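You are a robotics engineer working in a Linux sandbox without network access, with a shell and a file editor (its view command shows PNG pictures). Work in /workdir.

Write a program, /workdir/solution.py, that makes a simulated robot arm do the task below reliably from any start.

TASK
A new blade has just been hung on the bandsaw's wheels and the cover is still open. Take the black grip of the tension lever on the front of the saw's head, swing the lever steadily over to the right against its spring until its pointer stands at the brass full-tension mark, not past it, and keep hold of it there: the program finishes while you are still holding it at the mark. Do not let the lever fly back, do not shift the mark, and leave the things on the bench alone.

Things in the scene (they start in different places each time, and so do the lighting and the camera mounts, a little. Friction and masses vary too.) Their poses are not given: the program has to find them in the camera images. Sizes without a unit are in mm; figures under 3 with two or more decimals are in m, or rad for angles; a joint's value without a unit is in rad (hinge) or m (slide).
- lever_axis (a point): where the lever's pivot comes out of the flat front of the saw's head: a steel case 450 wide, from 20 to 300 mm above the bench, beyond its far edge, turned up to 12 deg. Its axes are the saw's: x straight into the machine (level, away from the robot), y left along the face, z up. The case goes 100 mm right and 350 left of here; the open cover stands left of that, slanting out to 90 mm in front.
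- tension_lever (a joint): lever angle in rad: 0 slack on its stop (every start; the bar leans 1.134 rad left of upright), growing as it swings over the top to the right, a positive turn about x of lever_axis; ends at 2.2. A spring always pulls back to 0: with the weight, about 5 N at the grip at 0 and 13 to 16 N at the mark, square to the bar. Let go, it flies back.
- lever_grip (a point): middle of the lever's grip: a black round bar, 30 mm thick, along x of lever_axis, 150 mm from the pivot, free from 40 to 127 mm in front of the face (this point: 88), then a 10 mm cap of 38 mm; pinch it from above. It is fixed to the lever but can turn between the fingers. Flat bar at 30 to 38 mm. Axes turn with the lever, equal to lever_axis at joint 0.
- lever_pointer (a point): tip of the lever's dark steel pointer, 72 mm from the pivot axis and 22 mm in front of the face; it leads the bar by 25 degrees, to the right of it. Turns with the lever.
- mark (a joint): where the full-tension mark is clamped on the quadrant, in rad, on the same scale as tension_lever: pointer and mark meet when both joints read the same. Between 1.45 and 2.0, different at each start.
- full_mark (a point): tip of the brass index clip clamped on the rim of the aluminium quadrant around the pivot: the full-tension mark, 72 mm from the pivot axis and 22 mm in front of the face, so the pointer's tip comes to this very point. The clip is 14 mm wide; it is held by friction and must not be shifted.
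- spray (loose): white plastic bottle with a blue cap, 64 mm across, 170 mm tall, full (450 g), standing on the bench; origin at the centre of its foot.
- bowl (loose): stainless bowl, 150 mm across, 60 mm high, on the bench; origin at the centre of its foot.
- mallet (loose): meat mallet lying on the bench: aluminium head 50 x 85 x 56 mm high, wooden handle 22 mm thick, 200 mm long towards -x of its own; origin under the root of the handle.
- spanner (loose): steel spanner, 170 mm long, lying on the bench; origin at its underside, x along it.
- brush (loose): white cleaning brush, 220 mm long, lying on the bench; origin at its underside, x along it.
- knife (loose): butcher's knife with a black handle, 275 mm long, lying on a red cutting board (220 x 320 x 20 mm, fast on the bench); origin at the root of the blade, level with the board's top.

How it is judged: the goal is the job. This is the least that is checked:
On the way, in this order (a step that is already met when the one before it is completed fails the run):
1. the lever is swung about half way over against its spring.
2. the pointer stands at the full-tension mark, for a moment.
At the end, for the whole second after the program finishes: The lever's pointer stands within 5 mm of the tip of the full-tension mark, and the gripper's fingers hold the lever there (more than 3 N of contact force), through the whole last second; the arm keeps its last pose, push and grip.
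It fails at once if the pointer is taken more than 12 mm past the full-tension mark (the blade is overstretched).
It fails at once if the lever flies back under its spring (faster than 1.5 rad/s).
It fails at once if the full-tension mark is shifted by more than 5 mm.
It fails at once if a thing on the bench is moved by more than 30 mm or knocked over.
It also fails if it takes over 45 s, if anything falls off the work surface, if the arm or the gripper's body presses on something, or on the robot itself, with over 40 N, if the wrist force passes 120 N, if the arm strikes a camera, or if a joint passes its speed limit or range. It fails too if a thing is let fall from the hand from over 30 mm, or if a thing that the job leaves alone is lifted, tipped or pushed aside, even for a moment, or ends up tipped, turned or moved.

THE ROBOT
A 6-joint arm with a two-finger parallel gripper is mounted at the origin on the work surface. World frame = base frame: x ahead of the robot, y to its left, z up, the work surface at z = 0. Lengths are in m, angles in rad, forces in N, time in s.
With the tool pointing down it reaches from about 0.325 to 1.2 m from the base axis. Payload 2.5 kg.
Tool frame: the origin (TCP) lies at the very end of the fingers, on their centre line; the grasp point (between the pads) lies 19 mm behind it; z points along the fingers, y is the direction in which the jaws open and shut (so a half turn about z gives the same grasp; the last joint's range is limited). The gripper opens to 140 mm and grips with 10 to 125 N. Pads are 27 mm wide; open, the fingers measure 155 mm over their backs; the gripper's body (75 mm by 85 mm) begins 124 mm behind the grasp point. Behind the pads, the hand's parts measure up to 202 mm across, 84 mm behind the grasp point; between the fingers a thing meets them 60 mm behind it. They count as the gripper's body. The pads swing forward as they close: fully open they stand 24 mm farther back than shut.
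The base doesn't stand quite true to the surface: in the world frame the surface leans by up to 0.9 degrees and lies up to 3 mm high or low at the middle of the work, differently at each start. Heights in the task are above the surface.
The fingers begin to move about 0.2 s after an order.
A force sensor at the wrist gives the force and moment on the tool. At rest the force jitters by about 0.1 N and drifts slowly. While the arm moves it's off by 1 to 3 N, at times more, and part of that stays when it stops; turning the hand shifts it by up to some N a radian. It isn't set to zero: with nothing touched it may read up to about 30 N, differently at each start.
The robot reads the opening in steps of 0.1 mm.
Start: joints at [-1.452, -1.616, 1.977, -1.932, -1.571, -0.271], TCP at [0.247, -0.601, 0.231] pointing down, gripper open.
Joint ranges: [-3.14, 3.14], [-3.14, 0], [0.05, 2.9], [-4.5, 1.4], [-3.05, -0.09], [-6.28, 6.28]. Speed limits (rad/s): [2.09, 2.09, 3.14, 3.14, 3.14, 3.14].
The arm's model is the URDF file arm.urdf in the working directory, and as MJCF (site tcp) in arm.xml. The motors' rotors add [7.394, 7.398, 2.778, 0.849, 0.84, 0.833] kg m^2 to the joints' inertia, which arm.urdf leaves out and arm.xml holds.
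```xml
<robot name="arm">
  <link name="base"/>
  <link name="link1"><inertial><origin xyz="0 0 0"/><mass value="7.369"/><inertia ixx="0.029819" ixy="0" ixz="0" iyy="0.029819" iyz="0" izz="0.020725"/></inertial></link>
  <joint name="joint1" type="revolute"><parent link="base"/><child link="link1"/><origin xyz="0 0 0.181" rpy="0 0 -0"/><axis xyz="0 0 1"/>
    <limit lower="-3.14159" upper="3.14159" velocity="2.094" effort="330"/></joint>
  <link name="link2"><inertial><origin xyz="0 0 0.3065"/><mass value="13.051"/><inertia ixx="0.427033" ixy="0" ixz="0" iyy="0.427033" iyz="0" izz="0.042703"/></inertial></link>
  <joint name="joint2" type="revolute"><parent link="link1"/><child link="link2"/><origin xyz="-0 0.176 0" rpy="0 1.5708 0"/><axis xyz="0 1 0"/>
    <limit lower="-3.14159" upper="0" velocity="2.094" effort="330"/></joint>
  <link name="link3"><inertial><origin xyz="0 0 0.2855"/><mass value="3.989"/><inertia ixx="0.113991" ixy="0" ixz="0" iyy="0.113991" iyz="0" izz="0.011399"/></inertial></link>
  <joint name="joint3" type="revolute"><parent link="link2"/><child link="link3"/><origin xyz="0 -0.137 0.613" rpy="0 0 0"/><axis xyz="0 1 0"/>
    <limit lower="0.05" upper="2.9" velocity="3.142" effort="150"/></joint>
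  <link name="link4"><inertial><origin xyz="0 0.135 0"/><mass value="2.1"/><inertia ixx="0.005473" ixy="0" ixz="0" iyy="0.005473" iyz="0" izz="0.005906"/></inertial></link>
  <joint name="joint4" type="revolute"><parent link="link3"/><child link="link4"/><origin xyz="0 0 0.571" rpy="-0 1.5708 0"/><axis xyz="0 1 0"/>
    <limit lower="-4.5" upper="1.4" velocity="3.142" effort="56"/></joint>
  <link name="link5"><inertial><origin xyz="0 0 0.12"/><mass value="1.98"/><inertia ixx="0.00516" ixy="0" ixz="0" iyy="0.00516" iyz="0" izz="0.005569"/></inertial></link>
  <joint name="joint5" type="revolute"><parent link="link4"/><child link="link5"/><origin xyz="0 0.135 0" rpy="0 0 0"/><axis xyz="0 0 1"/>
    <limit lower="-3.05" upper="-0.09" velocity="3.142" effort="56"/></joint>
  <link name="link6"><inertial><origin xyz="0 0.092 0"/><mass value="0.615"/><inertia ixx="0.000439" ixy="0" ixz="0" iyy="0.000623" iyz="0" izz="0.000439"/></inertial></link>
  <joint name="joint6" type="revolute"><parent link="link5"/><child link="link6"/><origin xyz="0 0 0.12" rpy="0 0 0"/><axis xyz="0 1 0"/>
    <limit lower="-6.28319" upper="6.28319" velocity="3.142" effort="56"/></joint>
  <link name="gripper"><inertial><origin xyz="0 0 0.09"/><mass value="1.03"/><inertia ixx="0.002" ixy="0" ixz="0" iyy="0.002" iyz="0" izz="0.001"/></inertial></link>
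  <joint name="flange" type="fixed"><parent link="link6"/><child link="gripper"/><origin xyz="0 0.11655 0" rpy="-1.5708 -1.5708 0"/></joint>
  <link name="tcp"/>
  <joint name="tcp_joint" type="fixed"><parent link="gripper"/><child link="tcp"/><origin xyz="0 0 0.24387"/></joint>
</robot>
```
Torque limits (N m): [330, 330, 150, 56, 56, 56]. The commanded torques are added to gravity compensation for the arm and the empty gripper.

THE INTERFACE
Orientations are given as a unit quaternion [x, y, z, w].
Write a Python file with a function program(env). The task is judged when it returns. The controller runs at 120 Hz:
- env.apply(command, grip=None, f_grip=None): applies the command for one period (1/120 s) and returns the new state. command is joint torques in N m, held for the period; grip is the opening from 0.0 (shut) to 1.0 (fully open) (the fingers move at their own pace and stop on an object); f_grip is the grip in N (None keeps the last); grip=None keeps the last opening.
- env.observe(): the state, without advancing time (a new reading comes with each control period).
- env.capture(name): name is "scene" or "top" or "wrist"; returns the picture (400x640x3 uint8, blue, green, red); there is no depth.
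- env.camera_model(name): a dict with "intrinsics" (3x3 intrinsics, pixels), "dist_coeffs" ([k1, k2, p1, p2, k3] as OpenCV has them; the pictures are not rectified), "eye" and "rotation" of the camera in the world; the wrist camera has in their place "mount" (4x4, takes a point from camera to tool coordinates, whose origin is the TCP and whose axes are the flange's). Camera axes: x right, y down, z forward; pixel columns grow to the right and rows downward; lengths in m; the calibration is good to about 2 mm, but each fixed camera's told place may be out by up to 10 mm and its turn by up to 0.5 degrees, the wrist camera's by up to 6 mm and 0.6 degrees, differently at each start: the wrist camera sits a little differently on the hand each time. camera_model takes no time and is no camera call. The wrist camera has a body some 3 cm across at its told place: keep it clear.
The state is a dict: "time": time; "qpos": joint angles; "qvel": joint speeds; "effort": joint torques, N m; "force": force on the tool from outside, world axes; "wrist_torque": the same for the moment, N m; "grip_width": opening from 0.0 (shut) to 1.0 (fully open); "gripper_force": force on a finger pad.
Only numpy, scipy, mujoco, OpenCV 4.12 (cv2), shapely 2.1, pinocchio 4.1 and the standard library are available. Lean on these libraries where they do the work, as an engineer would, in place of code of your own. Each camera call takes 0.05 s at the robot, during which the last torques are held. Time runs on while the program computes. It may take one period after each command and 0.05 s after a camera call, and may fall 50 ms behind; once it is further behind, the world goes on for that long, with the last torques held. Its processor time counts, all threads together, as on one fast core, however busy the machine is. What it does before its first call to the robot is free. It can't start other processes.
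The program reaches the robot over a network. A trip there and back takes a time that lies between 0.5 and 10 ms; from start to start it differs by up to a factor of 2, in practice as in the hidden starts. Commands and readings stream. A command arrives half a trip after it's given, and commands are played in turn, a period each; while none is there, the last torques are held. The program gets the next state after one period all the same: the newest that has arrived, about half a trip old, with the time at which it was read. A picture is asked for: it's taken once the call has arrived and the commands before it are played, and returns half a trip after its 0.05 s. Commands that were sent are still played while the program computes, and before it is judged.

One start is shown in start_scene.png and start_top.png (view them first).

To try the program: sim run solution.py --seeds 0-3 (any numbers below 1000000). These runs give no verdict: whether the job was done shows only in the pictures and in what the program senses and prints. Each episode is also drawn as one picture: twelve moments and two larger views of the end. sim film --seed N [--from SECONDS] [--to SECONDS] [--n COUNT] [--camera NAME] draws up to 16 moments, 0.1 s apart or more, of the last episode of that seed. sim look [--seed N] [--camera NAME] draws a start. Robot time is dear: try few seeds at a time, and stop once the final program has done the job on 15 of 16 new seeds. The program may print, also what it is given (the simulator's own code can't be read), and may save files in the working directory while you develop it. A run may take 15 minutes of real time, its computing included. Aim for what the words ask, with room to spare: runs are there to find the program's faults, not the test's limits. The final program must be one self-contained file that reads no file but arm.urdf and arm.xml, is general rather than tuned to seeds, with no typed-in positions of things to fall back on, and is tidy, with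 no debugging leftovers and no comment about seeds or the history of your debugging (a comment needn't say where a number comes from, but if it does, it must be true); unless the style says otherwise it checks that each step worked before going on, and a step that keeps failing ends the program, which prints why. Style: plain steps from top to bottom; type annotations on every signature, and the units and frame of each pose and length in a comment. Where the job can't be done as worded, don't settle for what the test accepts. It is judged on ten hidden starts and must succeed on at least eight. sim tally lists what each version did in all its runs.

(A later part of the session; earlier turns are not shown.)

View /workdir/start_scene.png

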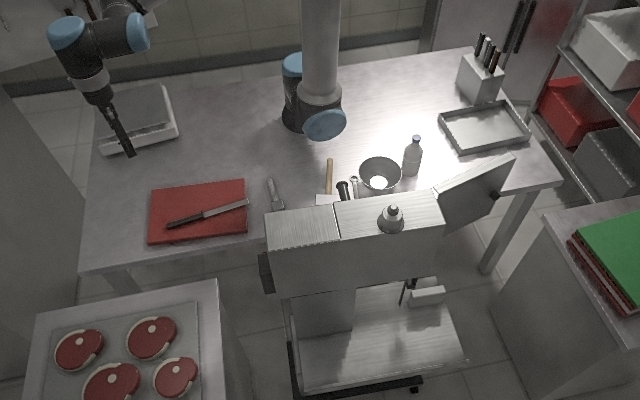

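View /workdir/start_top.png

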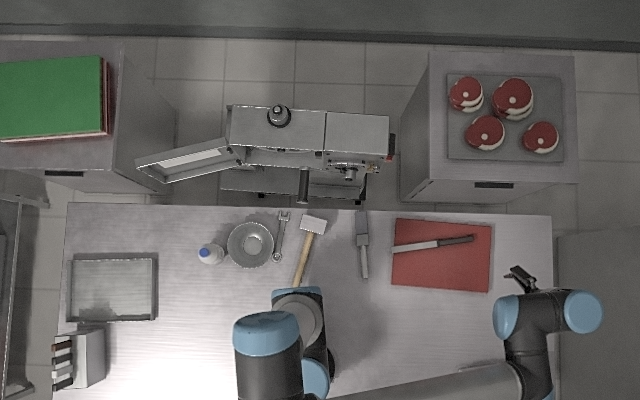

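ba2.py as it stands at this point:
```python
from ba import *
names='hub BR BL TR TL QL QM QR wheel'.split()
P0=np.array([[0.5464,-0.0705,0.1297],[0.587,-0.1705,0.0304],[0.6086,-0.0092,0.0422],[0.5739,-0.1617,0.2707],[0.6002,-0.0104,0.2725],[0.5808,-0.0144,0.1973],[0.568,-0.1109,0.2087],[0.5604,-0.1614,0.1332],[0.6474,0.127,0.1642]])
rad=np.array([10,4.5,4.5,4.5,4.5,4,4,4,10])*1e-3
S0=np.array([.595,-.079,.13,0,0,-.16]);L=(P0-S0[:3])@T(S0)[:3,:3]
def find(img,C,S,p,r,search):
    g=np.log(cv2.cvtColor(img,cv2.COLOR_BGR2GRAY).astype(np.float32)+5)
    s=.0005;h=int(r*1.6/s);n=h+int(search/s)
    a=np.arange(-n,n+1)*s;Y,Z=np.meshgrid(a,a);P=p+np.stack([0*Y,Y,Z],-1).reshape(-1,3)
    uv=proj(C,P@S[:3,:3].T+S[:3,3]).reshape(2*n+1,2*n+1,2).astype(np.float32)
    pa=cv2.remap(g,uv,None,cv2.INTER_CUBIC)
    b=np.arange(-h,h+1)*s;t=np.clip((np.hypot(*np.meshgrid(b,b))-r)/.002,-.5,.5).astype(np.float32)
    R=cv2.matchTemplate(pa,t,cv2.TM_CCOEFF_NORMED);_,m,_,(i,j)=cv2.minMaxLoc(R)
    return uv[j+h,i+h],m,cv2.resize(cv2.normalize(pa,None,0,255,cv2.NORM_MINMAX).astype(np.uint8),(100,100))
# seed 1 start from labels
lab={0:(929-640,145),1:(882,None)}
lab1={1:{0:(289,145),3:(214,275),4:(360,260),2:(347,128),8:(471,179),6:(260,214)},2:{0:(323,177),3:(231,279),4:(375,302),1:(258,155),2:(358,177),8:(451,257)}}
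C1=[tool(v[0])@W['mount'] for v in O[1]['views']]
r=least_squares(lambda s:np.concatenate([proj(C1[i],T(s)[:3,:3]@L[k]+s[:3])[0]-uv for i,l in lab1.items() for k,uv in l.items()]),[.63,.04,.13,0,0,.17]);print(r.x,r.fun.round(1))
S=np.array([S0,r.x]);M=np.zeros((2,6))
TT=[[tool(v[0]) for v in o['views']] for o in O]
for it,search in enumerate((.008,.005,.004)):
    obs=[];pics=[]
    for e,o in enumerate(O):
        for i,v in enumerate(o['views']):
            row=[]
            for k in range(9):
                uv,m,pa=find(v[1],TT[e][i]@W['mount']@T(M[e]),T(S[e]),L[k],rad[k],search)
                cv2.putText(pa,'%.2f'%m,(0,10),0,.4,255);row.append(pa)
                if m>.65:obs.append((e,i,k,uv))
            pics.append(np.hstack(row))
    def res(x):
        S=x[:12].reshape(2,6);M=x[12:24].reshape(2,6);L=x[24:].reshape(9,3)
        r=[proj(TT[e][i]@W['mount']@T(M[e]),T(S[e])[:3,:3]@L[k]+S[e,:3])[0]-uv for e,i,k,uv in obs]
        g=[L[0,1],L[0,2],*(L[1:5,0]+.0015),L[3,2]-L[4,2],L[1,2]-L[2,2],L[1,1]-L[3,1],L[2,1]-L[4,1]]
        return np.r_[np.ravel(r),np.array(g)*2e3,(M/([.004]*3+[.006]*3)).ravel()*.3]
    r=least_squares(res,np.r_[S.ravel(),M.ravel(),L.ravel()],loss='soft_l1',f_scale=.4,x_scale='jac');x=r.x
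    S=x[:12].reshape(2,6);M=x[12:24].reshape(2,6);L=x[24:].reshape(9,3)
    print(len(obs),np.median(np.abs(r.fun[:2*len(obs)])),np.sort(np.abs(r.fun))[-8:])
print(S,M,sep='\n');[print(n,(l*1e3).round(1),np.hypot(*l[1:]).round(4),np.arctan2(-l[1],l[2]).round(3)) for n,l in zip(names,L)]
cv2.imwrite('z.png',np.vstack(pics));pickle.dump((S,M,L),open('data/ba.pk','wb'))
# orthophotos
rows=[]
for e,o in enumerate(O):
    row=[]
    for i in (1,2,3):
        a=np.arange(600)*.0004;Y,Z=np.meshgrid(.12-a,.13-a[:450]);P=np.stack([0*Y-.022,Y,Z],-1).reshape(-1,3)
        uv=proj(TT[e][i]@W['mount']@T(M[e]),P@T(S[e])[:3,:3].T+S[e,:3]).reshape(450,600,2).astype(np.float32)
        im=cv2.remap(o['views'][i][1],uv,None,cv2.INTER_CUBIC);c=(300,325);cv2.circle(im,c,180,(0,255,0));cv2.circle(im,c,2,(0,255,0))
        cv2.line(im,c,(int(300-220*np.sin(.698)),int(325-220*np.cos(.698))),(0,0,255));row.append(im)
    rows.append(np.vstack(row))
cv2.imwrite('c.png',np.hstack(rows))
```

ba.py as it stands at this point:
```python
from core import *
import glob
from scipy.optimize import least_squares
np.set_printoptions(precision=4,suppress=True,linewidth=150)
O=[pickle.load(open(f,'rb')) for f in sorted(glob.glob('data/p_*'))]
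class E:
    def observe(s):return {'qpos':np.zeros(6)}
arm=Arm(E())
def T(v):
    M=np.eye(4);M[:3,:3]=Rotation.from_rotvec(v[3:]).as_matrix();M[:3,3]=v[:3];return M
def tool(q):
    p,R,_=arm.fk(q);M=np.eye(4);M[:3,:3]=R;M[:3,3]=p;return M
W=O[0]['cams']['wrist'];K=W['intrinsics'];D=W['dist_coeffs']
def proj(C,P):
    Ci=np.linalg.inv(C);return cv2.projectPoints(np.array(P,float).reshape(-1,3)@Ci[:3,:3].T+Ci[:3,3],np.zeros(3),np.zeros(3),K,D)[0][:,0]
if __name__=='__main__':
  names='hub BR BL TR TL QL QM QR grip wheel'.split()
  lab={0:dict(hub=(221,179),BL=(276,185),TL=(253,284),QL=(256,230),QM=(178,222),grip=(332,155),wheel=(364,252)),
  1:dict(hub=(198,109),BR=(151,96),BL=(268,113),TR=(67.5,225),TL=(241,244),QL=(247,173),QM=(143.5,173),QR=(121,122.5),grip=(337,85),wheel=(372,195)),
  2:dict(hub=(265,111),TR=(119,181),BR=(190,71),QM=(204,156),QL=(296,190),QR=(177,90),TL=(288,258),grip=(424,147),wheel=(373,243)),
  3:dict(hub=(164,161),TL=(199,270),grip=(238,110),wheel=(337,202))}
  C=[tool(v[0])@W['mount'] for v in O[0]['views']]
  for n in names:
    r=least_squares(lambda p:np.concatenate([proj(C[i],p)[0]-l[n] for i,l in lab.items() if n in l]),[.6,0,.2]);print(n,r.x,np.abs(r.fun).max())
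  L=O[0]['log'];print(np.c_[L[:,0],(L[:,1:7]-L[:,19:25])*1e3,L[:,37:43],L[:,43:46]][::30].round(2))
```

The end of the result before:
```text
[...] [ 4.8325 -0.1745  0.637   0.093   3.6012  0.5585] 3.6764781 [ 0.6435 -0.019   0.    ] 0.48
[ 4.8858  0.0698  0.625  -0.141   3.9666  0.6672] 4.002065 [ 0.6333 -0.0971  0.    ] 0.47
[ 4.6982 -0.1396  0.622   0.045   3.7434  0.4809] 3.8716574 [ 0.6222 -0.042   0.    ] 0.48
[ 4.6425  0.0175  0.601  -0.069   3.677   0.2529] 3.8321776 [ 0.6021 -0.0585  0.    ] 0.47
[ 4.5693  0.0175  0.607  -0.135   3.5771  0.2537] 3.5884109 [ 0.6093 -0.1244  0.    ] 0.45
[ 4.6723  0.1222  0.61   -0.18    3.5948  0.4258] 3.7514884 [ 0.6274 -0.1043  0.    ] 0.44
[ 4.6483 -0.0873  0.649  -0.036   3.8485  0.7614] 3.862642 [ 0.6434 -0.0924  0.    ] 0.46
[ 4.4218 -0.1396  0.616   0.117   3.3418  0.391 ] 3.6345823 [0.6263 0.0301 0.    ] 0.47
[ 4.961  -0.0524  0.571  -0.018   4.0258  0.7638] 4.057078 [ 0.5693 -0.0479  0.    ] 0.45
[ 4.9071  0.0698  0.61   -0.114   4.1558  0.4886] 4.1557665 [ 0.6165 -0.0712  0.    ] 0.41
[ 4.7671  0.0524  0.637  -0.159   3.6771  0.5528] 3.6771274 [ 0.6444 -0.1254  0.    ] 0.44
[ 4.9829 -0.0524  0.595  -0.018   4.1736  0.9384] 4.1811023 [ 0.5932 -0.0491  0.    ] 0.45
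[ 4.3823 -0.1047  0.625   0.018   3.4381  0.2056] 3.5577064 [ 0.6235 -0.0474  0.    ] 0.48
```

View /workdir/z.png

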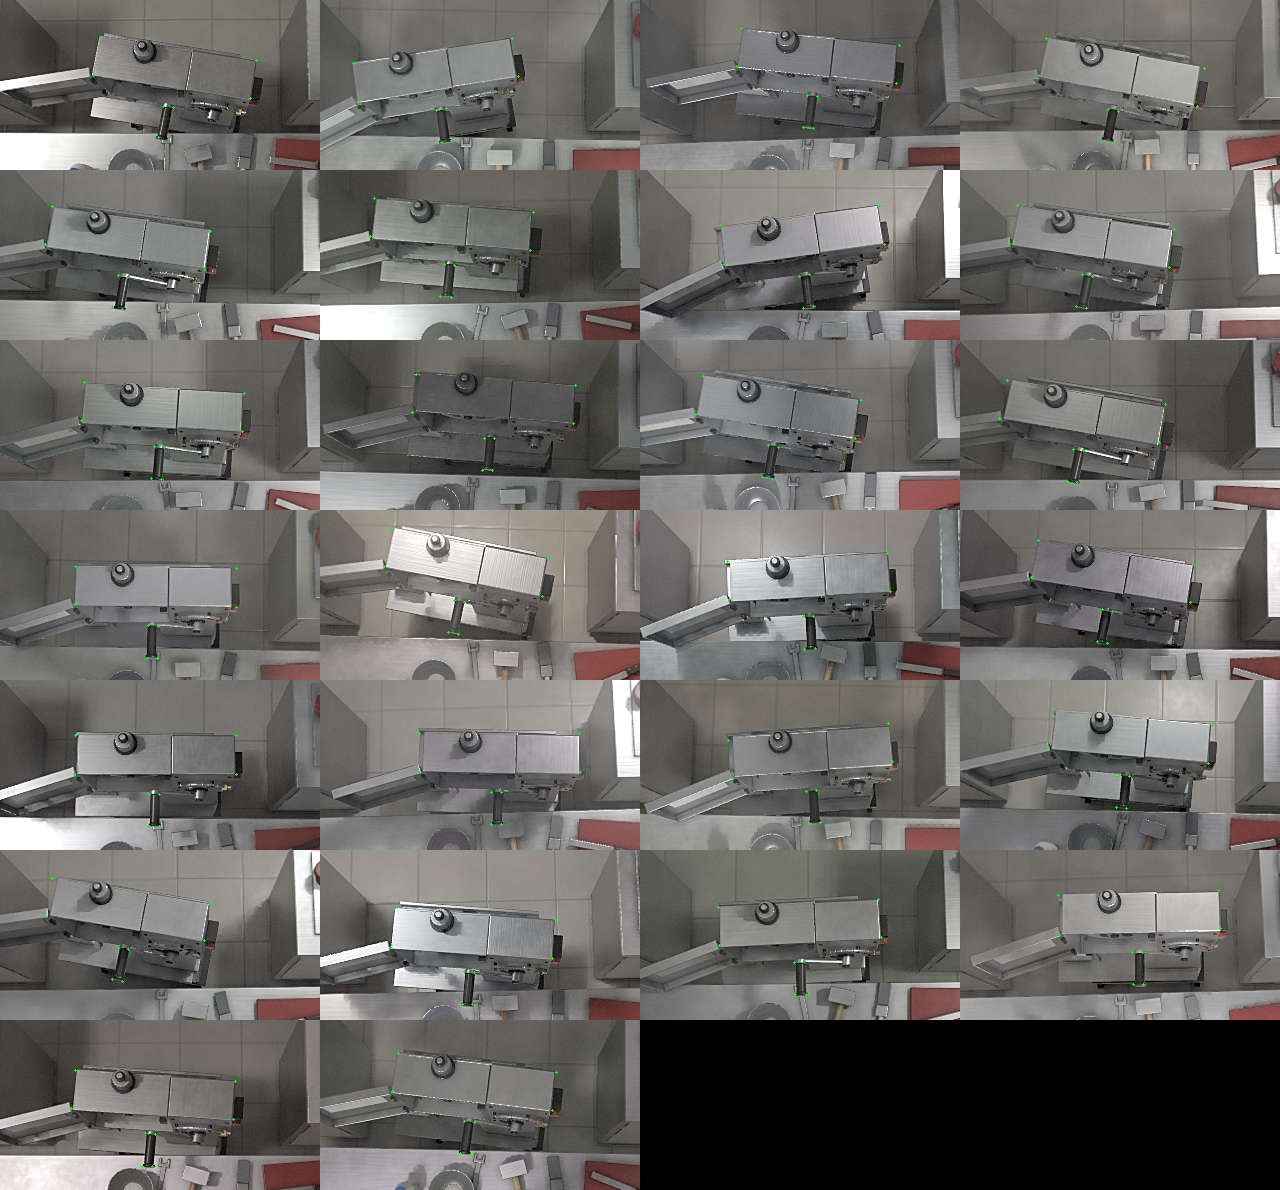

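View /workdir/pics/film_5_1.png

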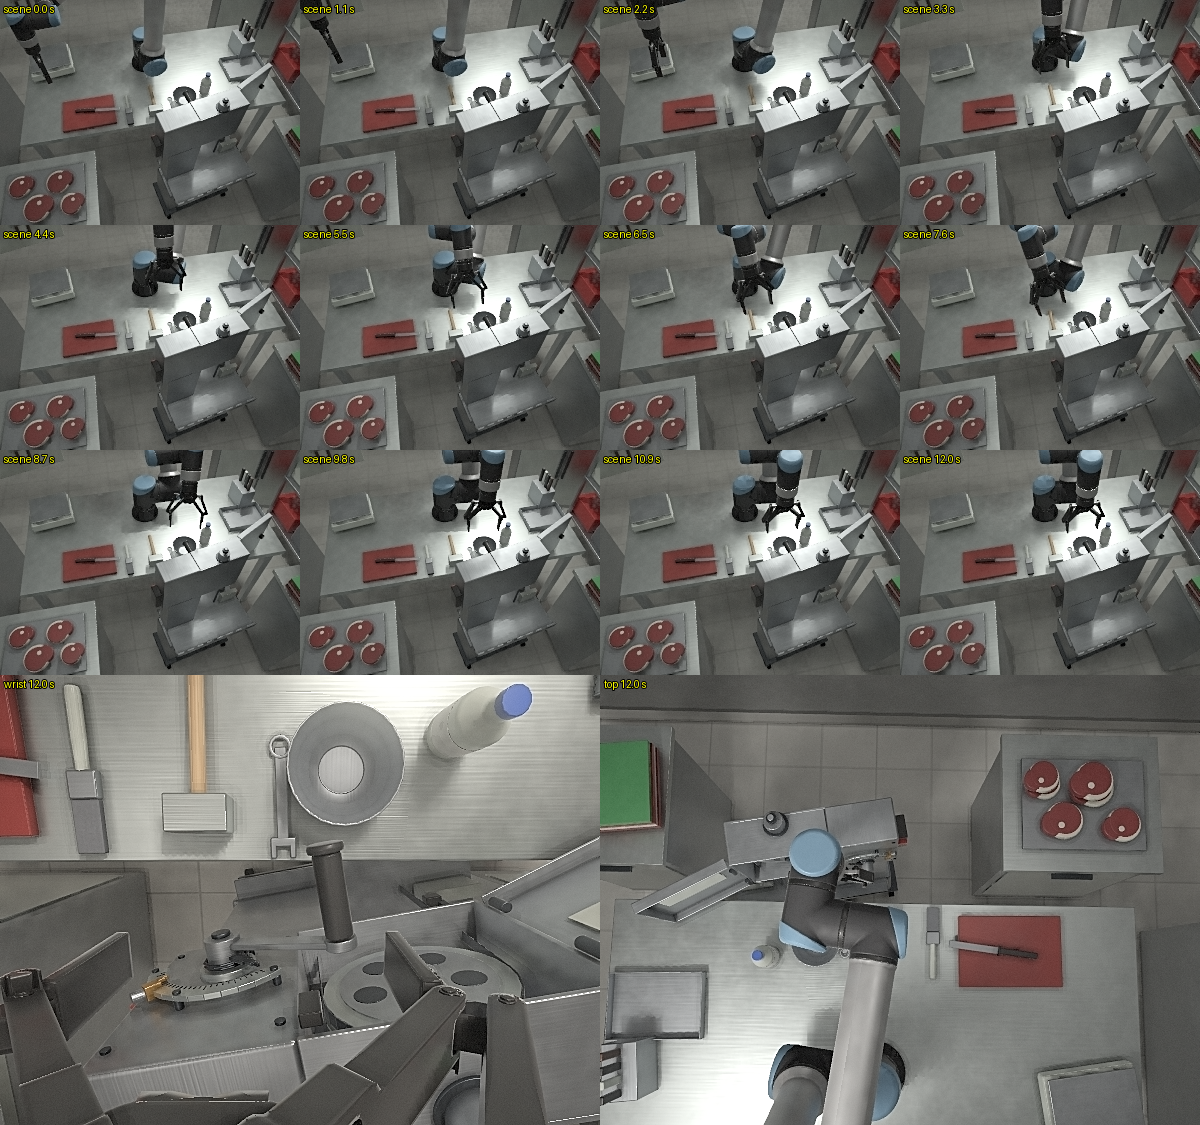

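```bash
cd /workdir; cat > ba3.py <<'E'
from ba import *
S,M,L=pickle.load(open('data/ba.pk','rb'));L=L[:8]
names='hub BR BL TR TL QL QM QR'.split()
rad=np.array([10,4.5,4.5,4.5,4.5,4,4,4])*1e-3
def find(img,C,S,p,r,search):
    g=cv2.cvtColor(img,cv2.COLOR_BGR2GRAY).astype(np.float32)
    s=.0005;h=int(r*1.7/s);n=h+int(search/s)
    a=np.arange(-n,n+1)*s;Y,Z=np.meshgrid(a,a);P=p+np.stack([0*Y,Y,Z],-1).reshape(-1,3)
    uv=proj(C,P@S[:3,:3].T+S[:3,3]).reshape(2*n+1,2*n+1,2).astype(np.float32)
    pa=cv2.remap(g,uv,None,cv2.INTER_LINEAR)
    bg=np.percentile(pa,60);pa=np.clip(pa/bg,.65,1.0).astype(np.float32)
    b=np.arange(-h,h+1)*s;t=np.clip((np.hypot(*np.meshgrid(b,b))-r*1.05)/.002,-.5,.5).astype(np.float32)
    R=cv2.matchTemplate(pa,t,cv2.TM_CCOEFF_NORMED);_,m,_,(i,j)=cv2.minMaxLoc(R)
    v=cv2.normalize(pa,None,0,255,cv2.NORM_MINMAX).astype(np.uint8);cv2.circle(v,(i+h,j+h),int(r/s),128)
    return uv[j+h,i+h],m,cv2.resize(v,(100,100))
TT=[[tool(v[0]) for v in o['views']] for o in O]
for it,search in enumerate((.006,.005,.004)):
    obs=[];pics=[]
    for e,o in enumerate(O):
        for i,v in enumerate(o['views'][:4]):
            row=[]
            for k in range(8):
                uv,m,pa=find(v[1],TT[e][i]@W['mount']@T(M[e]),T(S[e]),L[k],rad[k],search)
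                cv2.putText(pa,'%.2f'%m,(0,10),0,.4,0);row.append(pa)
                if m>.55:obs.append((e,i,k,uv))
            pics.append(np.hstack(row))
    def res(x):
        S=x[:12].reshape(2,6);M=x[12:24].reshape(2,6);L=x[24:].reshape(8,3)
        r=[proj(TT[e][i]@W['mount']@T(M[e]),T(S[e])[:3,:3]@L[k]+S[e,:3])[0]-uv for e,i,k,uv in obs]
        rq=np.hypot(*L[5:,1:].T)
        g=[L[0,1],L[0,2],*(L[1:5,0]+.001),L[3,2]-L[4,2],L[1,2]-L[2,2],L[1,1]-L[3,1],L[2,1]-L[4,1],*np.diff(rq),*np.diff(L[5:,0])]
        return np.r_[np.ravel(r),np.array(g)*4e3,(M/([.004]*3+[.006]*3)).ravel()*.3]
    r=least_squares(res,np.r_[S.ravel(),M.ravel(),L.ravel()],loss='soft_l1',f_scale=.4,x_scale='jac');x=r.x
    S=x[:12].reshape(2,6);M=x[12:24].reshape(2,6);L=x[24:].reshape(8,3)
    print(len(obs),np.median(np.abs(r.fun[:2*len(obs)])),np.sort(np.abs(r.fun))[-8:])
print(S,M,sep='\n');[print(n,(l*1e3).round(1),np.hypot(*l[1:]).round(4),np.arctan2(-l[1],l[2]).round(3)) for n,l in zip(names,L)]
cv2.imwrite('z.png',np.vstack(pics))
rows=[]
for e,o in enumerate(O):
    for mode in (0,1):
      row=[]
      for i in range(5):
        a=np.arange(260)*.0003;Y,Z=np.meshgrid(-.035-a,.09-a);P=np.stack([0*Y-.022,Y,Z],-1).reshape(-1,3)
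        uv=proj(TT[e][i]@W['mount']@T(M[e]),P@T(S[e])[:3,:3].T+S[e,:3]).reshape(260,260,2).astype(np.float32)
        im=cv2.remap(o['views'][i][1],uv,None,cv2.INTER_CUBIC)
        if mode:
            b,g,r=im.astype(np.float32).transpose(2,0,1);im=cv2.applyColorMap((np.clip((g-b)/(r+10)*2,0,1)*255).astype(np.uint8),cv2.COLORMAP_JET)
        row.append(im)
      rows.append(np.hstack(row))
cv2.imwrite('c.png',np.vstack(rows))
E
python3 ba3.py
```

View /workdir/z.png

View /workdir/c.png

```text
60 0.15747090325004365 [0.7314 0.7815 0.8026 0.9241 0.9473 1.0129 1.0757 1.5535]
59 0.1364952314915655 [0.656  0.7276 0.7387 0.8393 0.841  0.8781 0.9451 1.1497]
61 0.12406637799850273 [0.7684 0.7757 0.7819 0.9014 0.9236 0.9784 0.998  1.4882]
[[ 0.587  -0.0816  0.137   0.0057 -0.0016 -0.1669]
 [ 0.6389  0.0371  0.1337  0.003   0.0094  0.179 ]]
[[-0.0004  0.0001 -0.0043  0.0001 -0.007  -0.0087]
 [ 0.0023  0.0022 -0.0002  0.0031  0.0035  0.0063]]
hub [-48.3  -0.   -0. ] 0.0 2.263
BR [ -1. -84. -79.] 0.1153 2.326
BL [ -1.   69.4 -79. ] 0.1052 -2.421
TR [ -1.  -84.  138.7] 0.1621 0.544
TL [ -1.   69.4 138.7] 0.1551 -0.464
QL [-16.6  62.1  59.3] 0.0859 -0.809
QM [-16.6 -36.2  77.9] 0.0859 0.435
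QR [-16.6 -85.8   4.5] 0.0859 1.518
```

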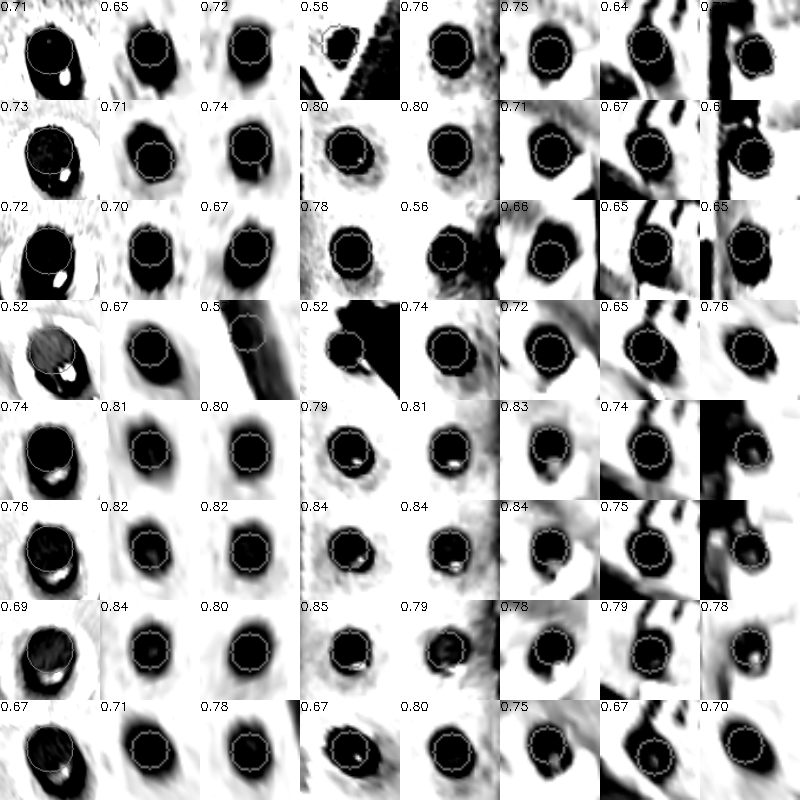

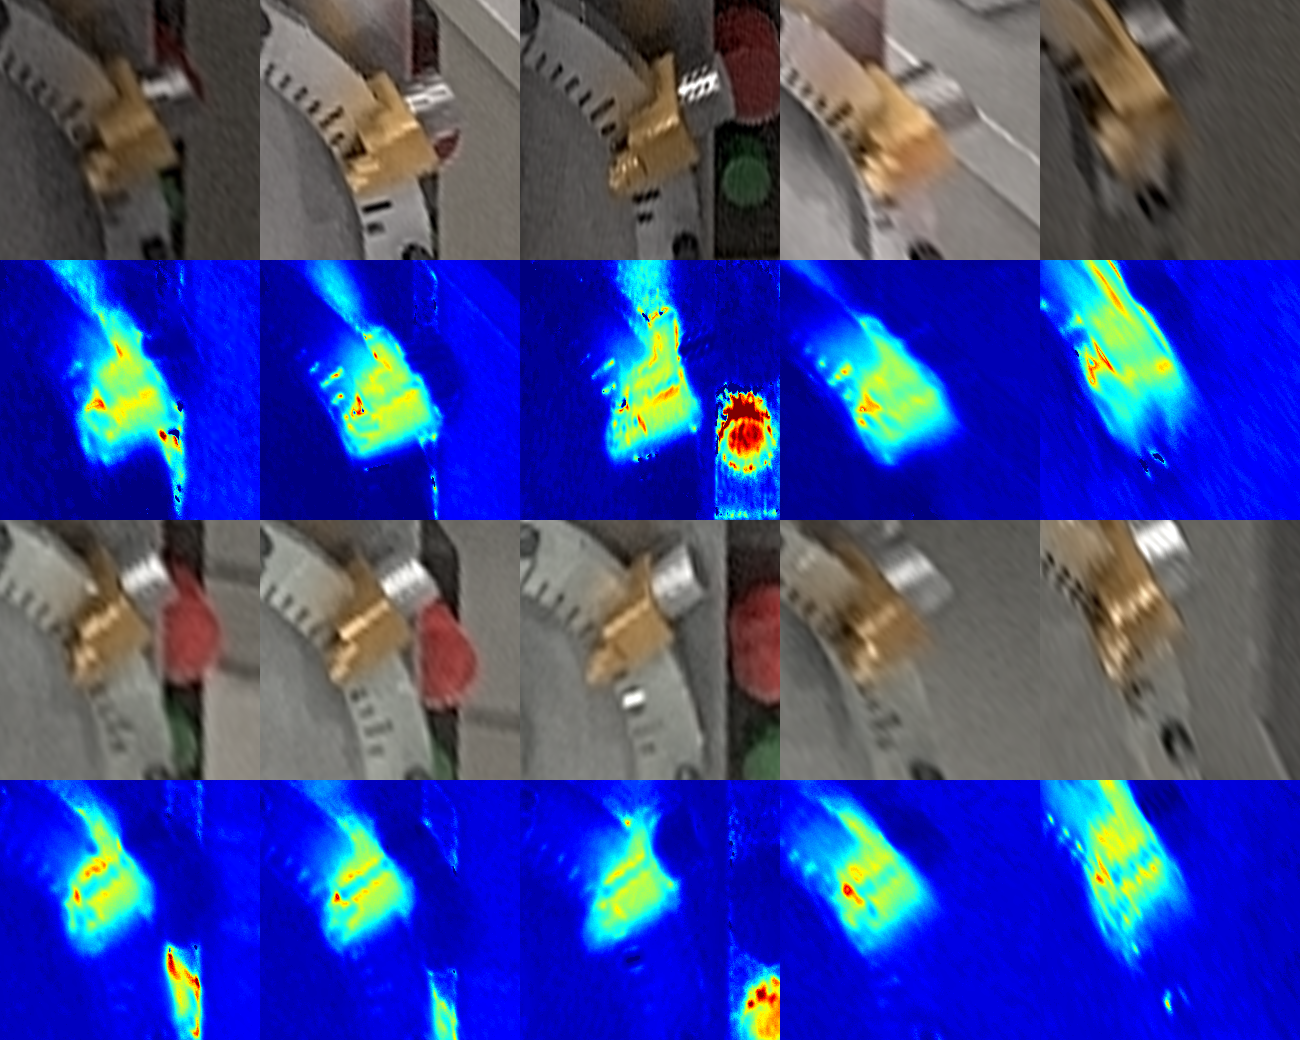

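```bash
cd /workdir; cat > solution.py <<'E'
"""Swing the bandsaw's tension lever to the brass mark and hold it there.

Lengths are in m, angles in rad, forces in N, times in s. A pose is a 4x4 matrix that takes
points from the named thing's frame to the world frame, unless its comment says otherwise.
Saw frame: origin where the pivot leaves the face, x into the machine, y left, z up.
A bearing is an angle about the saw's x axis: 0 upright, positive to the right.
"""
from dataclasses import dataclass
from typing import Any, Callable

import cv2
import mujoco
import numpy as np
from scipy.optimize import least_squares
from scipy.spatial.transform import Rotation

PERIOD = 1 / 120  # s

# The saw (m, saw frame; bearings and lever angles in rad).
PIVOT_HEIGHT = 0.132  # above the bench; a first guess that the wrist pictures refine
CASE_TOP, CASE_DEPTH = 0.168, 0.11  # z of the case's top, x of its back
CASE_RIGHT, CASE_SEAM, CASE_LEFT = -0.1, 0.085, 0.35  # y of its ends and of the seam between
GRIP_RADIUS, GRIP_X, GRIP_THICKNESS = 0.15, -0.088, 0.03
TIP_RADIUS, TIP_X = 0.072, -0.022  # tips of the pointer and of the mark
SLACK_BEARING = -1.134  # of the bar at lever angle 0
POINTER_LEAD = np.radians(25)
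MARK_RANGE = (1.45, 2.0)
# Dark round heads on the face, measured in wrist pictures: centre x, y, z, radius, height.
STUDS = np.array([
    [-0.0470, 0.0000, 0.0000, 0.0100, 0.004],  # pivot bolt
    [-0.0010, -0.0850, -0.0800, 0.0047, 0.002],  # four screws of the face plate
    [-0.0010, 0.0700, -0.0800, 0.0047, 0.002],
    [-0.0010, -0.0850, 0.1390, 0.0047, 0.002],
    [-0.0010, 0.0700, 0.1390, 0.0047, 0.002],
    [-0.0168, 0.0621, 0.0593, 0.0042, 0.002],  # three screws of the quadrant
    [-0.0168, -0.0362, 0.0779, 0.0042, 0.002],
    [-0.0168, -0.0858, 0.0045, 0.0042, 0.002],
])

# The hand.
FULL_OPENING = 0.14  # m
PINCH_DEPTH = 0.024  # m from the TCP back to where the grip's axis lies between the pads
PINCH_FORCE = 30.0  # N
HAND_TILT = 0.45  # rad by which the hand leans away from the saw


class StepFailed(Exception):
    """A step did not work; the message says why."""


def pose_of(position: Any, turn: Any = (0, 0, 0)) -> np.ndarray:
    """Pose from a position (m) and a rotation vector (rad), both in the parent frame."""
    pose = np.eye(4)
    pose[:3, :3] = Rotation.from_rotvec(turn).as_matrix()
    pose[:3, 3] = position
    return pose


def moved(pose: np.ndarray, points: np.ndarray) -> np.ndarray:
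    """Points (m, shape (..., 3)) taken from the pose's frame to its parent frame."""
    return points @ pose[:3, :3].T + pose[:3, 3]


def polar(x: Any, radius: Any, bearing: Any) -> np.ndarray:
    """Points (m, saw frame) at depth x (m), a radius from the pivot (m) and a bearing (rad)."""
    parts = np.broadcast_arrays(x, -radius * np.sin(bearing), radius * np.cos(bearing))
    return np.stack(parts, axis=-1)


def hand_pose(pinch: np.ndarray, roll: float, tilt: float, spin: float) -> np.ndarray:
    """Tool pose (saw frame) whose pinch point is at `pinch` (m, saw frame).

    The hand comes from the bearing `roll` and leans away from the face by `tilt` (rad).
    `spin` (rad) turns it about its fingers: at 0 the camera is on the saw's side.
    """
    pose = pose_of(pinch)
    pose[:3, :3] = Rotation.from_euler("XYXZ", [roll, -tilt, np.pi, spin]).as_matrix()
    return pose @ pose_of([0, 0, PINCH_DEPTH])


def smooth(share: float) -> float:
    """Minimum-jerk progress from 0 to 1 at the given share of the time."""
    return share**3 * (10 - 15 * share + 6 * share**2)


# ---------------------------------------------------------------- the arm


class Arm:
    """Computed-torque control of the arm along joint and tool paths."""

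    KP, KD, KI = 260.0, 30.0, 900.0  # 1/s^2, 1/s, 1/s^3
    PEAK_SPEED = np.array([1.2, 1.2, 1.6, 1.6, 1.6, 2.0])  # rad/s

    def __init__(self, env: Any) -> None:
        self.model = mujoco.MjModel.from_xml_path("arm.xml")
        self.model.opt.gravity[:] = 0  # the robot compensates gravity itself
        self.data = mujoco.MjData(self.model)
        self.env = env
        self.state = env.observe()
        self.target = np.array(self.state["qpos"])  # rad
        self.target_speed = np.zeros(6)  # rad/s
        self.bias = np.zeros(6)  # N m, the integral term
        self.opening = FULL_OPENING  # m, as ordered

    def tool_pose(self, joints: np.ndarray) -> np.ndarray:
        """Tool pose (world frame) at the given joint angles (rad)."""
        self.data.qpos[:] = joints
        mujoco.mj_kinematics(self.model, self.data)
        pose = np.eye(4)
        pose[:3, :3] = self.data.site_xmat[0].reshape(3, 3)
        pose[:3, 3] = self.data.site_xpos[0]
        return pose

    def joints_for(self, goal: np.ndarray, near: np.ndarray) -> np.ndarray:
        """Joint angles (rad) close to `near` that put the tool at `goal` (world frame)."""
        joints, jacobian = near.copy(), np.zeros((6, 6))
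        low, high = self.model.jnt_range.T
        for _ in range(100):
            pose = self.tool_pose(joints)
            turn = cv2.Rodrigues(goal[:3, :3] @ pose[:3, :3].T)[0].ravel()
            error = np.r_[goal[:3, 3] - pose[:3, 3], turn]
            if np.abs(error[:3]).max() < 1e-8 and np.allclose(pose, goal, atol=1e-4):
                if np.all((joints > low + 0.05) & (joints < high - 0.05)):
                    return joints
                break
            mujoco.mj_comPos(self.model, self.data)
            mujoco.mj_jacSite(self.model, self.data, jacobian[:3], jacobian[3:], 0)
            step = np.linalg.solve(jacobian, error)
            joints += step * min(1.0, 0.3 / (np.abs(step).max() + 1e-12))
        raise StepFailed(f"the tool cannot reach {goal[:3, 3].round(3)}")

    def step(self, target: np.ndarray) -> None:
        """One control period towards the next joint angles (rad) of a smooth path."""
        speed = (target - self.target) / PERIOD
        acceleration = (speed - self.target_speed) / PERIOD
        self.data.qpos[:], self.data.qvel[:] = self.state["qpos"], speed
        mujoco.mj_forward(self.model, self.data)
        inertia = np.zeros((6, 6))
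        mujoco.mj_fullM(self.model, self.data, inertia)
        error = self.target - self.state["qpos"]
        self.bias += self.KI * PERIOD * inertia @ error
        wanted = acceleration + self.KP * error + self.KD * (speed - self.state["qvel"])
        self.send(inertia @ wanted + self.data.qfrc_bias + self.bias)
        self.target, self.target_speed = target, speed

    def send(self, torque: np.ndarray) -> None:
        """Apply joint torques (N m) and the ordered opening for one period."""
        self.state = self.env.apply(torque, grip=self.opening / FULL_OPENING, f_grip=PINCH_FORCE)

    def hold(self, duration: float) -> np.ndarray:
        """Stand still for `duration` (s); gives the mean wrist force (N, world frame)."""
        forces = []
        for _ in range(round(duration / PERIOD)):
            self.step(self.target)
            forces.append(self.state["force"])
        return np.mean(forces, axis=0)

    def move_to(self, goal: np.ndarray) -> None:
        """Move the tool to `goal` (world frame) along a straight line in joint space."""
        start = self.target
        travel = self.joints_for(goal, start) - start
        count = round(max(0.8, 1.875 * np.abs(travel / self.PEAK_SPEED).max()) / PERIOD)
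        for i in range(1, count + 1):
            self.step(start + travel * smooth(i / count))

    def follow(self, path: Callable[[float], np.ndarray], duration: float,
               check: Callable[[], None] = lambda: None) -> None:
        """Take the tool along path(0..1) (world frame) in `duration` (s), checking each period."""
        count = round(duration / PERIOD)
        for i in range(1, count + 1):
            self.step(self.joints_for(path(smooth(i / count)), self.target))
            check()

    def width(self) -> float:
        """Opening between the pads (m)."""
        return self.state["grip_width"] * FULL_OPENING


# ---------------------------------------------------------------- pictures


@dataclass
class View:
    """A picture and the camera that took it."""

    image: np.ndarray
    intrinsics: np.ndarray
    distortion: np.ndarray
    camera: np.ndarray  # camera pose as told, world frame

    def pixels(self, camera: np.ndarray, points: np.ndarray) -> np.ndarray:
        """Pixels of points (m) for a camera pose given in the points' frame."""
        local = (points - camera[:3, 3]) @ camera[:3, :3]
        ideal = local[..., :2] / local[..., 2:]
        k1, k2, _, _, k3 = self.distortion
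        r2 = np.sum(ideal**2, axis=-1, keepdims=True)
        bent = ideal * (1 + r2 * (k1 + r2 * (k2 + r2 * k3)))
        return bent * np.diag(self.intrinsics)[:2] + self.intrinsics[:2, 2]

    def sample(self, camera: np.ndarray, grid: np.ndarray) -> np.ndarray:
        """Colours (blue, green, red) at a grid of points (m, in the frame of `camera`)."""
        where = self.pixels(camera, grid).astype(np.float32)
        colours = cv2.remap(self.image, where, None, cv2.INTER_LINEAR,
                            borderMode=cv2.BORDER_REPLICATE)
        return colours.astype(np.float32)


@dataclass
class Saw:
    """Where the saw stands, and how the wrist camera really sits on the hand."""

    pose: np.ndarray  # saw frame in the world frame
    mount_error: np.ndarray  # the true wrist camera in the frame of the told one

    def camera(self, view: View) -> np.ndarray:
        """True pose (saw frame) of the wrist camera when it took the view."""
        return np.linalg.inv(self.pose) @ view.camera @ self.mount_error


def take_view(arm: Arm, name: str) -> View:
    """Let the arm settle and take a picture; the arm is left on its steady torques."""
    arm.hold(0.35)
    told = arm.env.camera_model(name)
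    if name == "wrist":
        camera = arm.tool_pose(arm.state["qpos"]) @ told["mount"]
    else:
        camera = pose_of(told["eye"], Rotation.from_quat(told["rotation"]).as_rotvec())
    arm.send(arm.bias)
    return View(arm.env.capture(name), told["intrinsics"], told["dist_coeffs"], camera)


def find_case(view: View) -> np.ndarray:
    """Rough saw pose (world frame) from the edges of the case's top and the dark grip."""
    cell = 0.003  # m
    ahead, left = np.meshgrid(np.arange(0.25, 1.1, cell), np.arange(-0.6, 0.8, cell), indexing="ij")
    _, grip_y, grip_z = polar(GRIP_X, GRIP_RADIUS, SLACK_BEARING)

    def plan(yaw: float, z: float) -> np.ndarray:
        """Log brightness on the level plane at z (m, saw frame), in a grid turned by yaw."""
        grid = np.stack([ahead, left, np.full_like(ahead, PIVOT_HEIGHT + z)], axis=-1)
        colours = view.sample(pose_of([0, 0, 0], [0, 0, -yaw]) @ view.camera, grid)
        return np.log(cv2.cvtColor(colours, cv2.COLOR_BGR2GRAY) + 10)

    def mean_over(values: np.ndarray, *box: float) -> np.ndarray:
        """Mean over the box x0, x1, y0, y1 (m, saw frame) with the pivot at each cell."""
        i0, i1, j0, j1 = (round(side / cell) for side in box)
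        means = cv2.blur(values, (j1 - j0 + 1, i1 - i0 + 1), anchor=(0, 0))
        return np.roll(means, (-i0, -j0), axis=(0, 1))

    found = []
    for yaw in np.radians(np.arange(-14, 15)):
        along, across = (cv2.dilate(np.tanh(np.abs(slope) / 0.06), np.ones((2, 2)))
                         for slope in np.gradient(plan(yaw, CASE_TOP)))
        score = sum(mean_over(along, x, x, CASE_RIGHT, CASE_LEFT) for x in (0, CASE_DEPTH))
        score += sum(mean_over(across, 0, CASE_DEPTH, y, y)
                     for y in (CASE_RIGHT, CASE_SEAM, CASE_LEFT)) * 2 / 3
        level = plan(yaw, grip_z)
        right_of, grip, left_of = (
            mean_over(level, GRIP_X - 0.04, GRIP_X + 0.04, grip_y + y - half, grip_y + y + half)
            for y, half in ((-0.022, 0.003), (0, 0.009), (0.022, 0.003)))
        score += np.tanh((np.minimum(right_of, left_of) - grip) / 0.3)
        best = score.argmax()
        found.append((score.flat[best], yaw, ahead.flat[best], left.flat[best]))
    score, yaw, x, y = max(found)
    if score < 3.3:
        raise StepFailed(f"the top camera does not show the saw's head (score {score:.1f} of 5)")
    return pose_of([0, 0, 0], [0, 0, yaw]) @ pose_of([x, y, PIVOT_HEIGHT])


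def match_stud(view: View, camera: np.ndarray, stud: np.ndarray, reach: float,
               cell: float) -> tuple[np.ndarray, np.ndarray]:
    """Match a stud's outline within `reach` (m) of its place, in steps of `cell` (m).

    `camera` is in the saw frame. Gives the match (-1..1) and the point tried (m, saw frame).
    """
    centre, radius, height = stud[:3], stud[3], stud[4]
    margin = round((1.7 * radius + height / 2) / cell)
    half = margin + round(reach / cell)
    y, z = np.mgrid[-half:half + 1, -half:half + 1] * cell
    offsets = np.stack([0 * y, y, z], axis=-1)
    grey = cv2.cvtColor(view.sample(camera, centre + offsets), cv2.COLOR_BGR2GRAY)
    shade = np.clip(grey / (np.percentile(grey, 60) + 1), 0.55, 1.0).astype(np.float32)
    # Seen aslant, a head's outline is a disc swept along the line of sight.
    sight = centre - camera[:3, 3]
    sweep = sight[1:] / sight[0] * height / 2
    near = offsets[half - margin:half + margin + 1, half - margin:half + margin + 1, 1:]
    spine = np.clip(near @ sweep / (sweep @ sweep), -1, 1)[..., None] * sweep
    outline = np.clip((np.linalg.norm(near - spine, axis=-1) - radius) / 0.002, -0.5, 0.5)
    match = cv2.matchTemplate(shade, outline.astype(np.float32), cv2.TM_CCOEFF_NORMED)
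    return match, centre + offsets[margin:-margin, margin:-margin]


def shift_onto_studs(saw: Saw, view: View) -> Saw:
    """Slide a rough saw pose along its face until the whole pattern of studs matches."""
    matches = [match_stud(view, saw.camera(view), stud, 0.045, 0.0015) for stud in STUDS]
    total = sum(cv2.GaussianBlur(cv2.dilate(match, np.ones((5, 5))), (0, 0), 1)
                for match, _ in matches)
    shift = matches[0][1].reshape(-1, 3)[total.argmax()] - STUDS[0, :3]
    return Saw(saw.pose @ pose_of(shift), saw.mount_error)


def fit_saw(saw: Saw, views: list[View], reach: float) -> Saw:
    """Fit saw pose and camera mount to the studs found within `reach` (m) of their places."""
    sightings = []
    for view in views:
        camera, points, pixels = saw.camera(view), [], []
        for stud in STUDS:
            match, tried = match_stud(view, camera, stud, reach, 0.0005)
            if match.max() > 0.55:
                points.append(stud[:3])
                pixels.append(view.pixels(camera, tried.reshape(-1, 3)[match.argmax()]))
        if len(points) < 4:
            raise StepFailed(f"a wrist picture shows only {len(points)} of the face's studs")
        sightings.append((view, np.array(points), np.array(pixels)))

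    def guess(values: np.ndarray) -> Saw:
        """Saw from its position and turn (world frame) and the mount's error (m, rad)."""
        return Saw(pose_of(values[:3], values[3:6]), pose_of(values[6:9], values[9:]))

    def residuals(values: np.ndarray) -> np.ndarray:
        """Pixel errors, then the priors: the saw is nearly level, the mount nearly as told."""
        trial = guess(values)
        errors = [(view.pixels(trial.camera(view), points) - pixels).ravel()
                  for view, points, pixels in sightings]
        priors = np.r_[values[3:5] / 0.01, values[6:9] / 0.004, values[9:] / 0.006]
        return np.concatenate(errors + [0.3 * priors])

    turn = Rotation.from_matrix(saw.pose[:3, :3]).as_rotvec()
    fit = least_squares(residuals, np.r_[saw.pose[:3, 3], turn, np.zeros(6)],
                        loss="soft_l1", f_scale=0.4, x_scale="jac", ftol=1e-4)
    miss = np.median(np.linalg.norm(fit.fun[:-8].reshape(-1, 2), axis=1))
    if miss > 1.0:
        raise StepFailed(f"the studs miss the saw's model by {miss:.1f} pixels")
    return guess(fit.x)


def find_mark(saw: Saw, view: View) -> float:
    """Lever angle (rad) at which the pointer meets the brass clip."""
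    step = 0.004  # rad
    angles = np.arange(MARK_RANGE[0] - 0.3, MARK_RANGE[1] + 0.3, step)
    radii = np.arange(0.080, 0.094, 0.001)[:, None]  # m, across the clip's body
    grid = polar(-0.020, radii, angles + SLACK_BEARING + POINTER_LEAD)
    blue, green, red = cv2.split(view.sample(saw.camera(view), grid))
    brass = ((np.minimum(green, red) - blue) / (red + 10)).mean(axis=0)
    brass -= np.median(brass)
    if brass.max() < 0.1:
        raise StepFailed("no brass clip shows on the quadrant")
    weight = np.clip(brass / brass.max() - 0.4, 0, 0.3)
    return float(np.average(angles, weights=weight))
E
cat > rec.py <<'E'

import pickle as _pk
class _Rec:
    def __init__(s,env): s.env=env;s.log=[];s.caps=[];s.st=None;s.extra={}
    def observe(s): s.st=s.env.observe();return s.st
    def camera_model(s,n): return s.env.camera_model(n)
    def apply(s,t,**k):
        s.st=st=s.env.apply(t,**k);s.log.append(np.r_[st['time'],st['qpos'],st['qvel'],t,st['force'],st['grip_width'],st['gripper_force']]);return st
    def capture(s,n):
        im=s.env.capture(n);s.caps.append((n,s.st['time'],np.array(s.st['qpos']),im));return im
_program=program
def program(env):
    r=_Rec(env)
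    try:_program(r)
    finally:
        cams={n:env.camera_model(n) for n in('top','wrist')};f='data/r_%d.pkl'%int(cams['top']['eye'][0]*1e6)
        _pk.dump(dict(cams=cams,caps=r.caps,log=np.array(r.log),extra=r.extra),open(f,'wb'));print(f)
E
cat > off.py <<'E'
from solution import *
import pickle,glob,time
np.set_printoptions(precision=4,suppress=True,linewidth=170)
class E:
    def observe(s):return {'qpos':np.zeros(6)}
arm=Arm(E())
def load(f):
    o=pickle.load(open(f,'rb'));t=o['cams']['top'];w=o['cams']['wrist']
    if 'caps' in o: top=o['caps'][0][3];vs=[(c[2],c[3]) for c in o['caps'] if c[0]=='wrist']
    else: top=o['top'];vs=o['views']
    return o,View(top,t['intrinsics'],t['dist_coeffs'],pose_of(t['eye'],Rotation.from_quat(t['rotation']).as_rotvec())),[View(im,w['intrinsics'],w['dist_coeffs'],arm.tool_pose(q)@w['mount']) for q,im in vs]
def vec(T):return np.r_[T[:3,3],Rotation.from_matrix(T[:3,:3]).as_rotvec()]
if __name__=='__main__':
  for f in sorted(glob.glob('data/p_*')):
    o,top,V=load(f);t=time.process_time();s=Saw(find_case(top),np.eye(4));print(vec(s.pose),time.process_time()-t)
    s=shift_onto_studs(s,V[1]);print(vec(s.pose),time.process_time()-t)
    s=fit_saw(s,V[1:2],.007);print(vec(s.pose),vec(s.mount_error),time.process_time()-t)
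    s=fit_saw(s,V[:4],.008);print(vec(s.pose),vec(s.mount_error),time.process_time()-t)
    s=fit_saw(s,V[:4],.004);print(vec(s.pose),vec(s.mount_error),time.process_time()-t)
    print([round(find_mark(s,v),3) for v in V[:4]])
  q=np.array([0,-1.6,2.0,-1.9,-1.57,0])
  for S in (pose_of([.57,.05,.132],[0,0,-.2]),pose_of([.57,.05,.132],[0,0,.2]),pose_of([.57,-.12,.132],[0,0,-.2]),pose_of([.57,-.12,.132],[0,0,.2])):
    for h in [(polar(-.12,.21,0),0,.6,2.9),(polar(-.11,.17,.9),.9,.7,np.pi),(polar(-.1,.19,.2),.2,.75,0),(polar(GRIP_X,.15,-1.134),0,.45,0),(polar(GRIP_X,.15,.87),1.1,.45,0)]:
        q[5]=h[3];print(arm.joints_for(S@hand_pose(*h),q).round(2),arm.data.xpos[4:7].ravel().round(2))
    print()
E
python3 off.py
```

```text
[ 0.596  -0.0807  0.132   0.      0.     -0.1745] 0.5630893800000001
[ 0.5958 -0.0822  0.126   0.      0.     -0.1745] 0.5714697500000001
[ 0.5919 -0.0799  0.1313  0.0127  0.0012 -0.1652] [-0.      0.      0.     -0.0002 -0.0024 -0.0026] 0.59073324
[ 0.5872 -0.0812  0.1309  0.0117 -0.0026 -0.1613] [-0.002  -0.0045 -0.0027 -0.0019 -0.001  -0.0045] 0.63876238
[ 0.5873 -0.081   0.1316  0.0104 -0.003  -0.1628] [-0.0012 -0.0041 -0.0028 -0.0021 -0.0026 -0.005 ] 0.68247653
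[1.738, 1.713, 1.74, 1.686]
[0.6353 0.0481 0.132  0.     0.     0.1745] 0.503261449
[0.6379 0.0333 0.135  0.     0.     0.1745] 0.509346039
[ 0.6416  0.0333  0.132  -0.0027  0.0075  0.1809] [-0.     -0.     -0.     -0.0024  0.0008  0.0009] 0.524100459
[0.6384 0.0374 0.1294 0.0023 0.0112 0.1799] [ 0.0026 -0.0026 -0.0005  0.0011  0.0036  0.0052] 0.5698473590000002
[0.6386 0.0371 0.1297 0.0005 0.011  0.1786] [ 0.0032 -0.0021 -0.0005  0.0014  0.002   0.0048] 0.608430179
[1.596, 1.589, 1.598, 1.575]
Traceback (most recent call last):
  File "/workdir/off.py", line 24, in <module>
    q[5]=h[3];print(arm.joints_for(S@hand_pose(*h),q).round(2),arm.data.xpos[4:7].ravel().round(2))
                                     ~~~~~~~~~^^^^
  File "/workdir/solution.py", line 77, in hand_pose
    pose[:3, :3] = Rotation.from_euler("XYXZ", [roll, -tilt, np.pi, spin]).as_matrix()
                   ~~~~~~~~~~~~~~~~~~~^^^^^^^^^^^^^^^^^^^^^^^^^^^^^^^^^^^^
  File "scipy/spatial/transform/_rotation.pyx", line 1413, in scipy.spatial.transform._rotation.Rotation.from_euler
ValueError: Expected axis specification to be a non-empty string of upto 3 characters, got XYXZ
```

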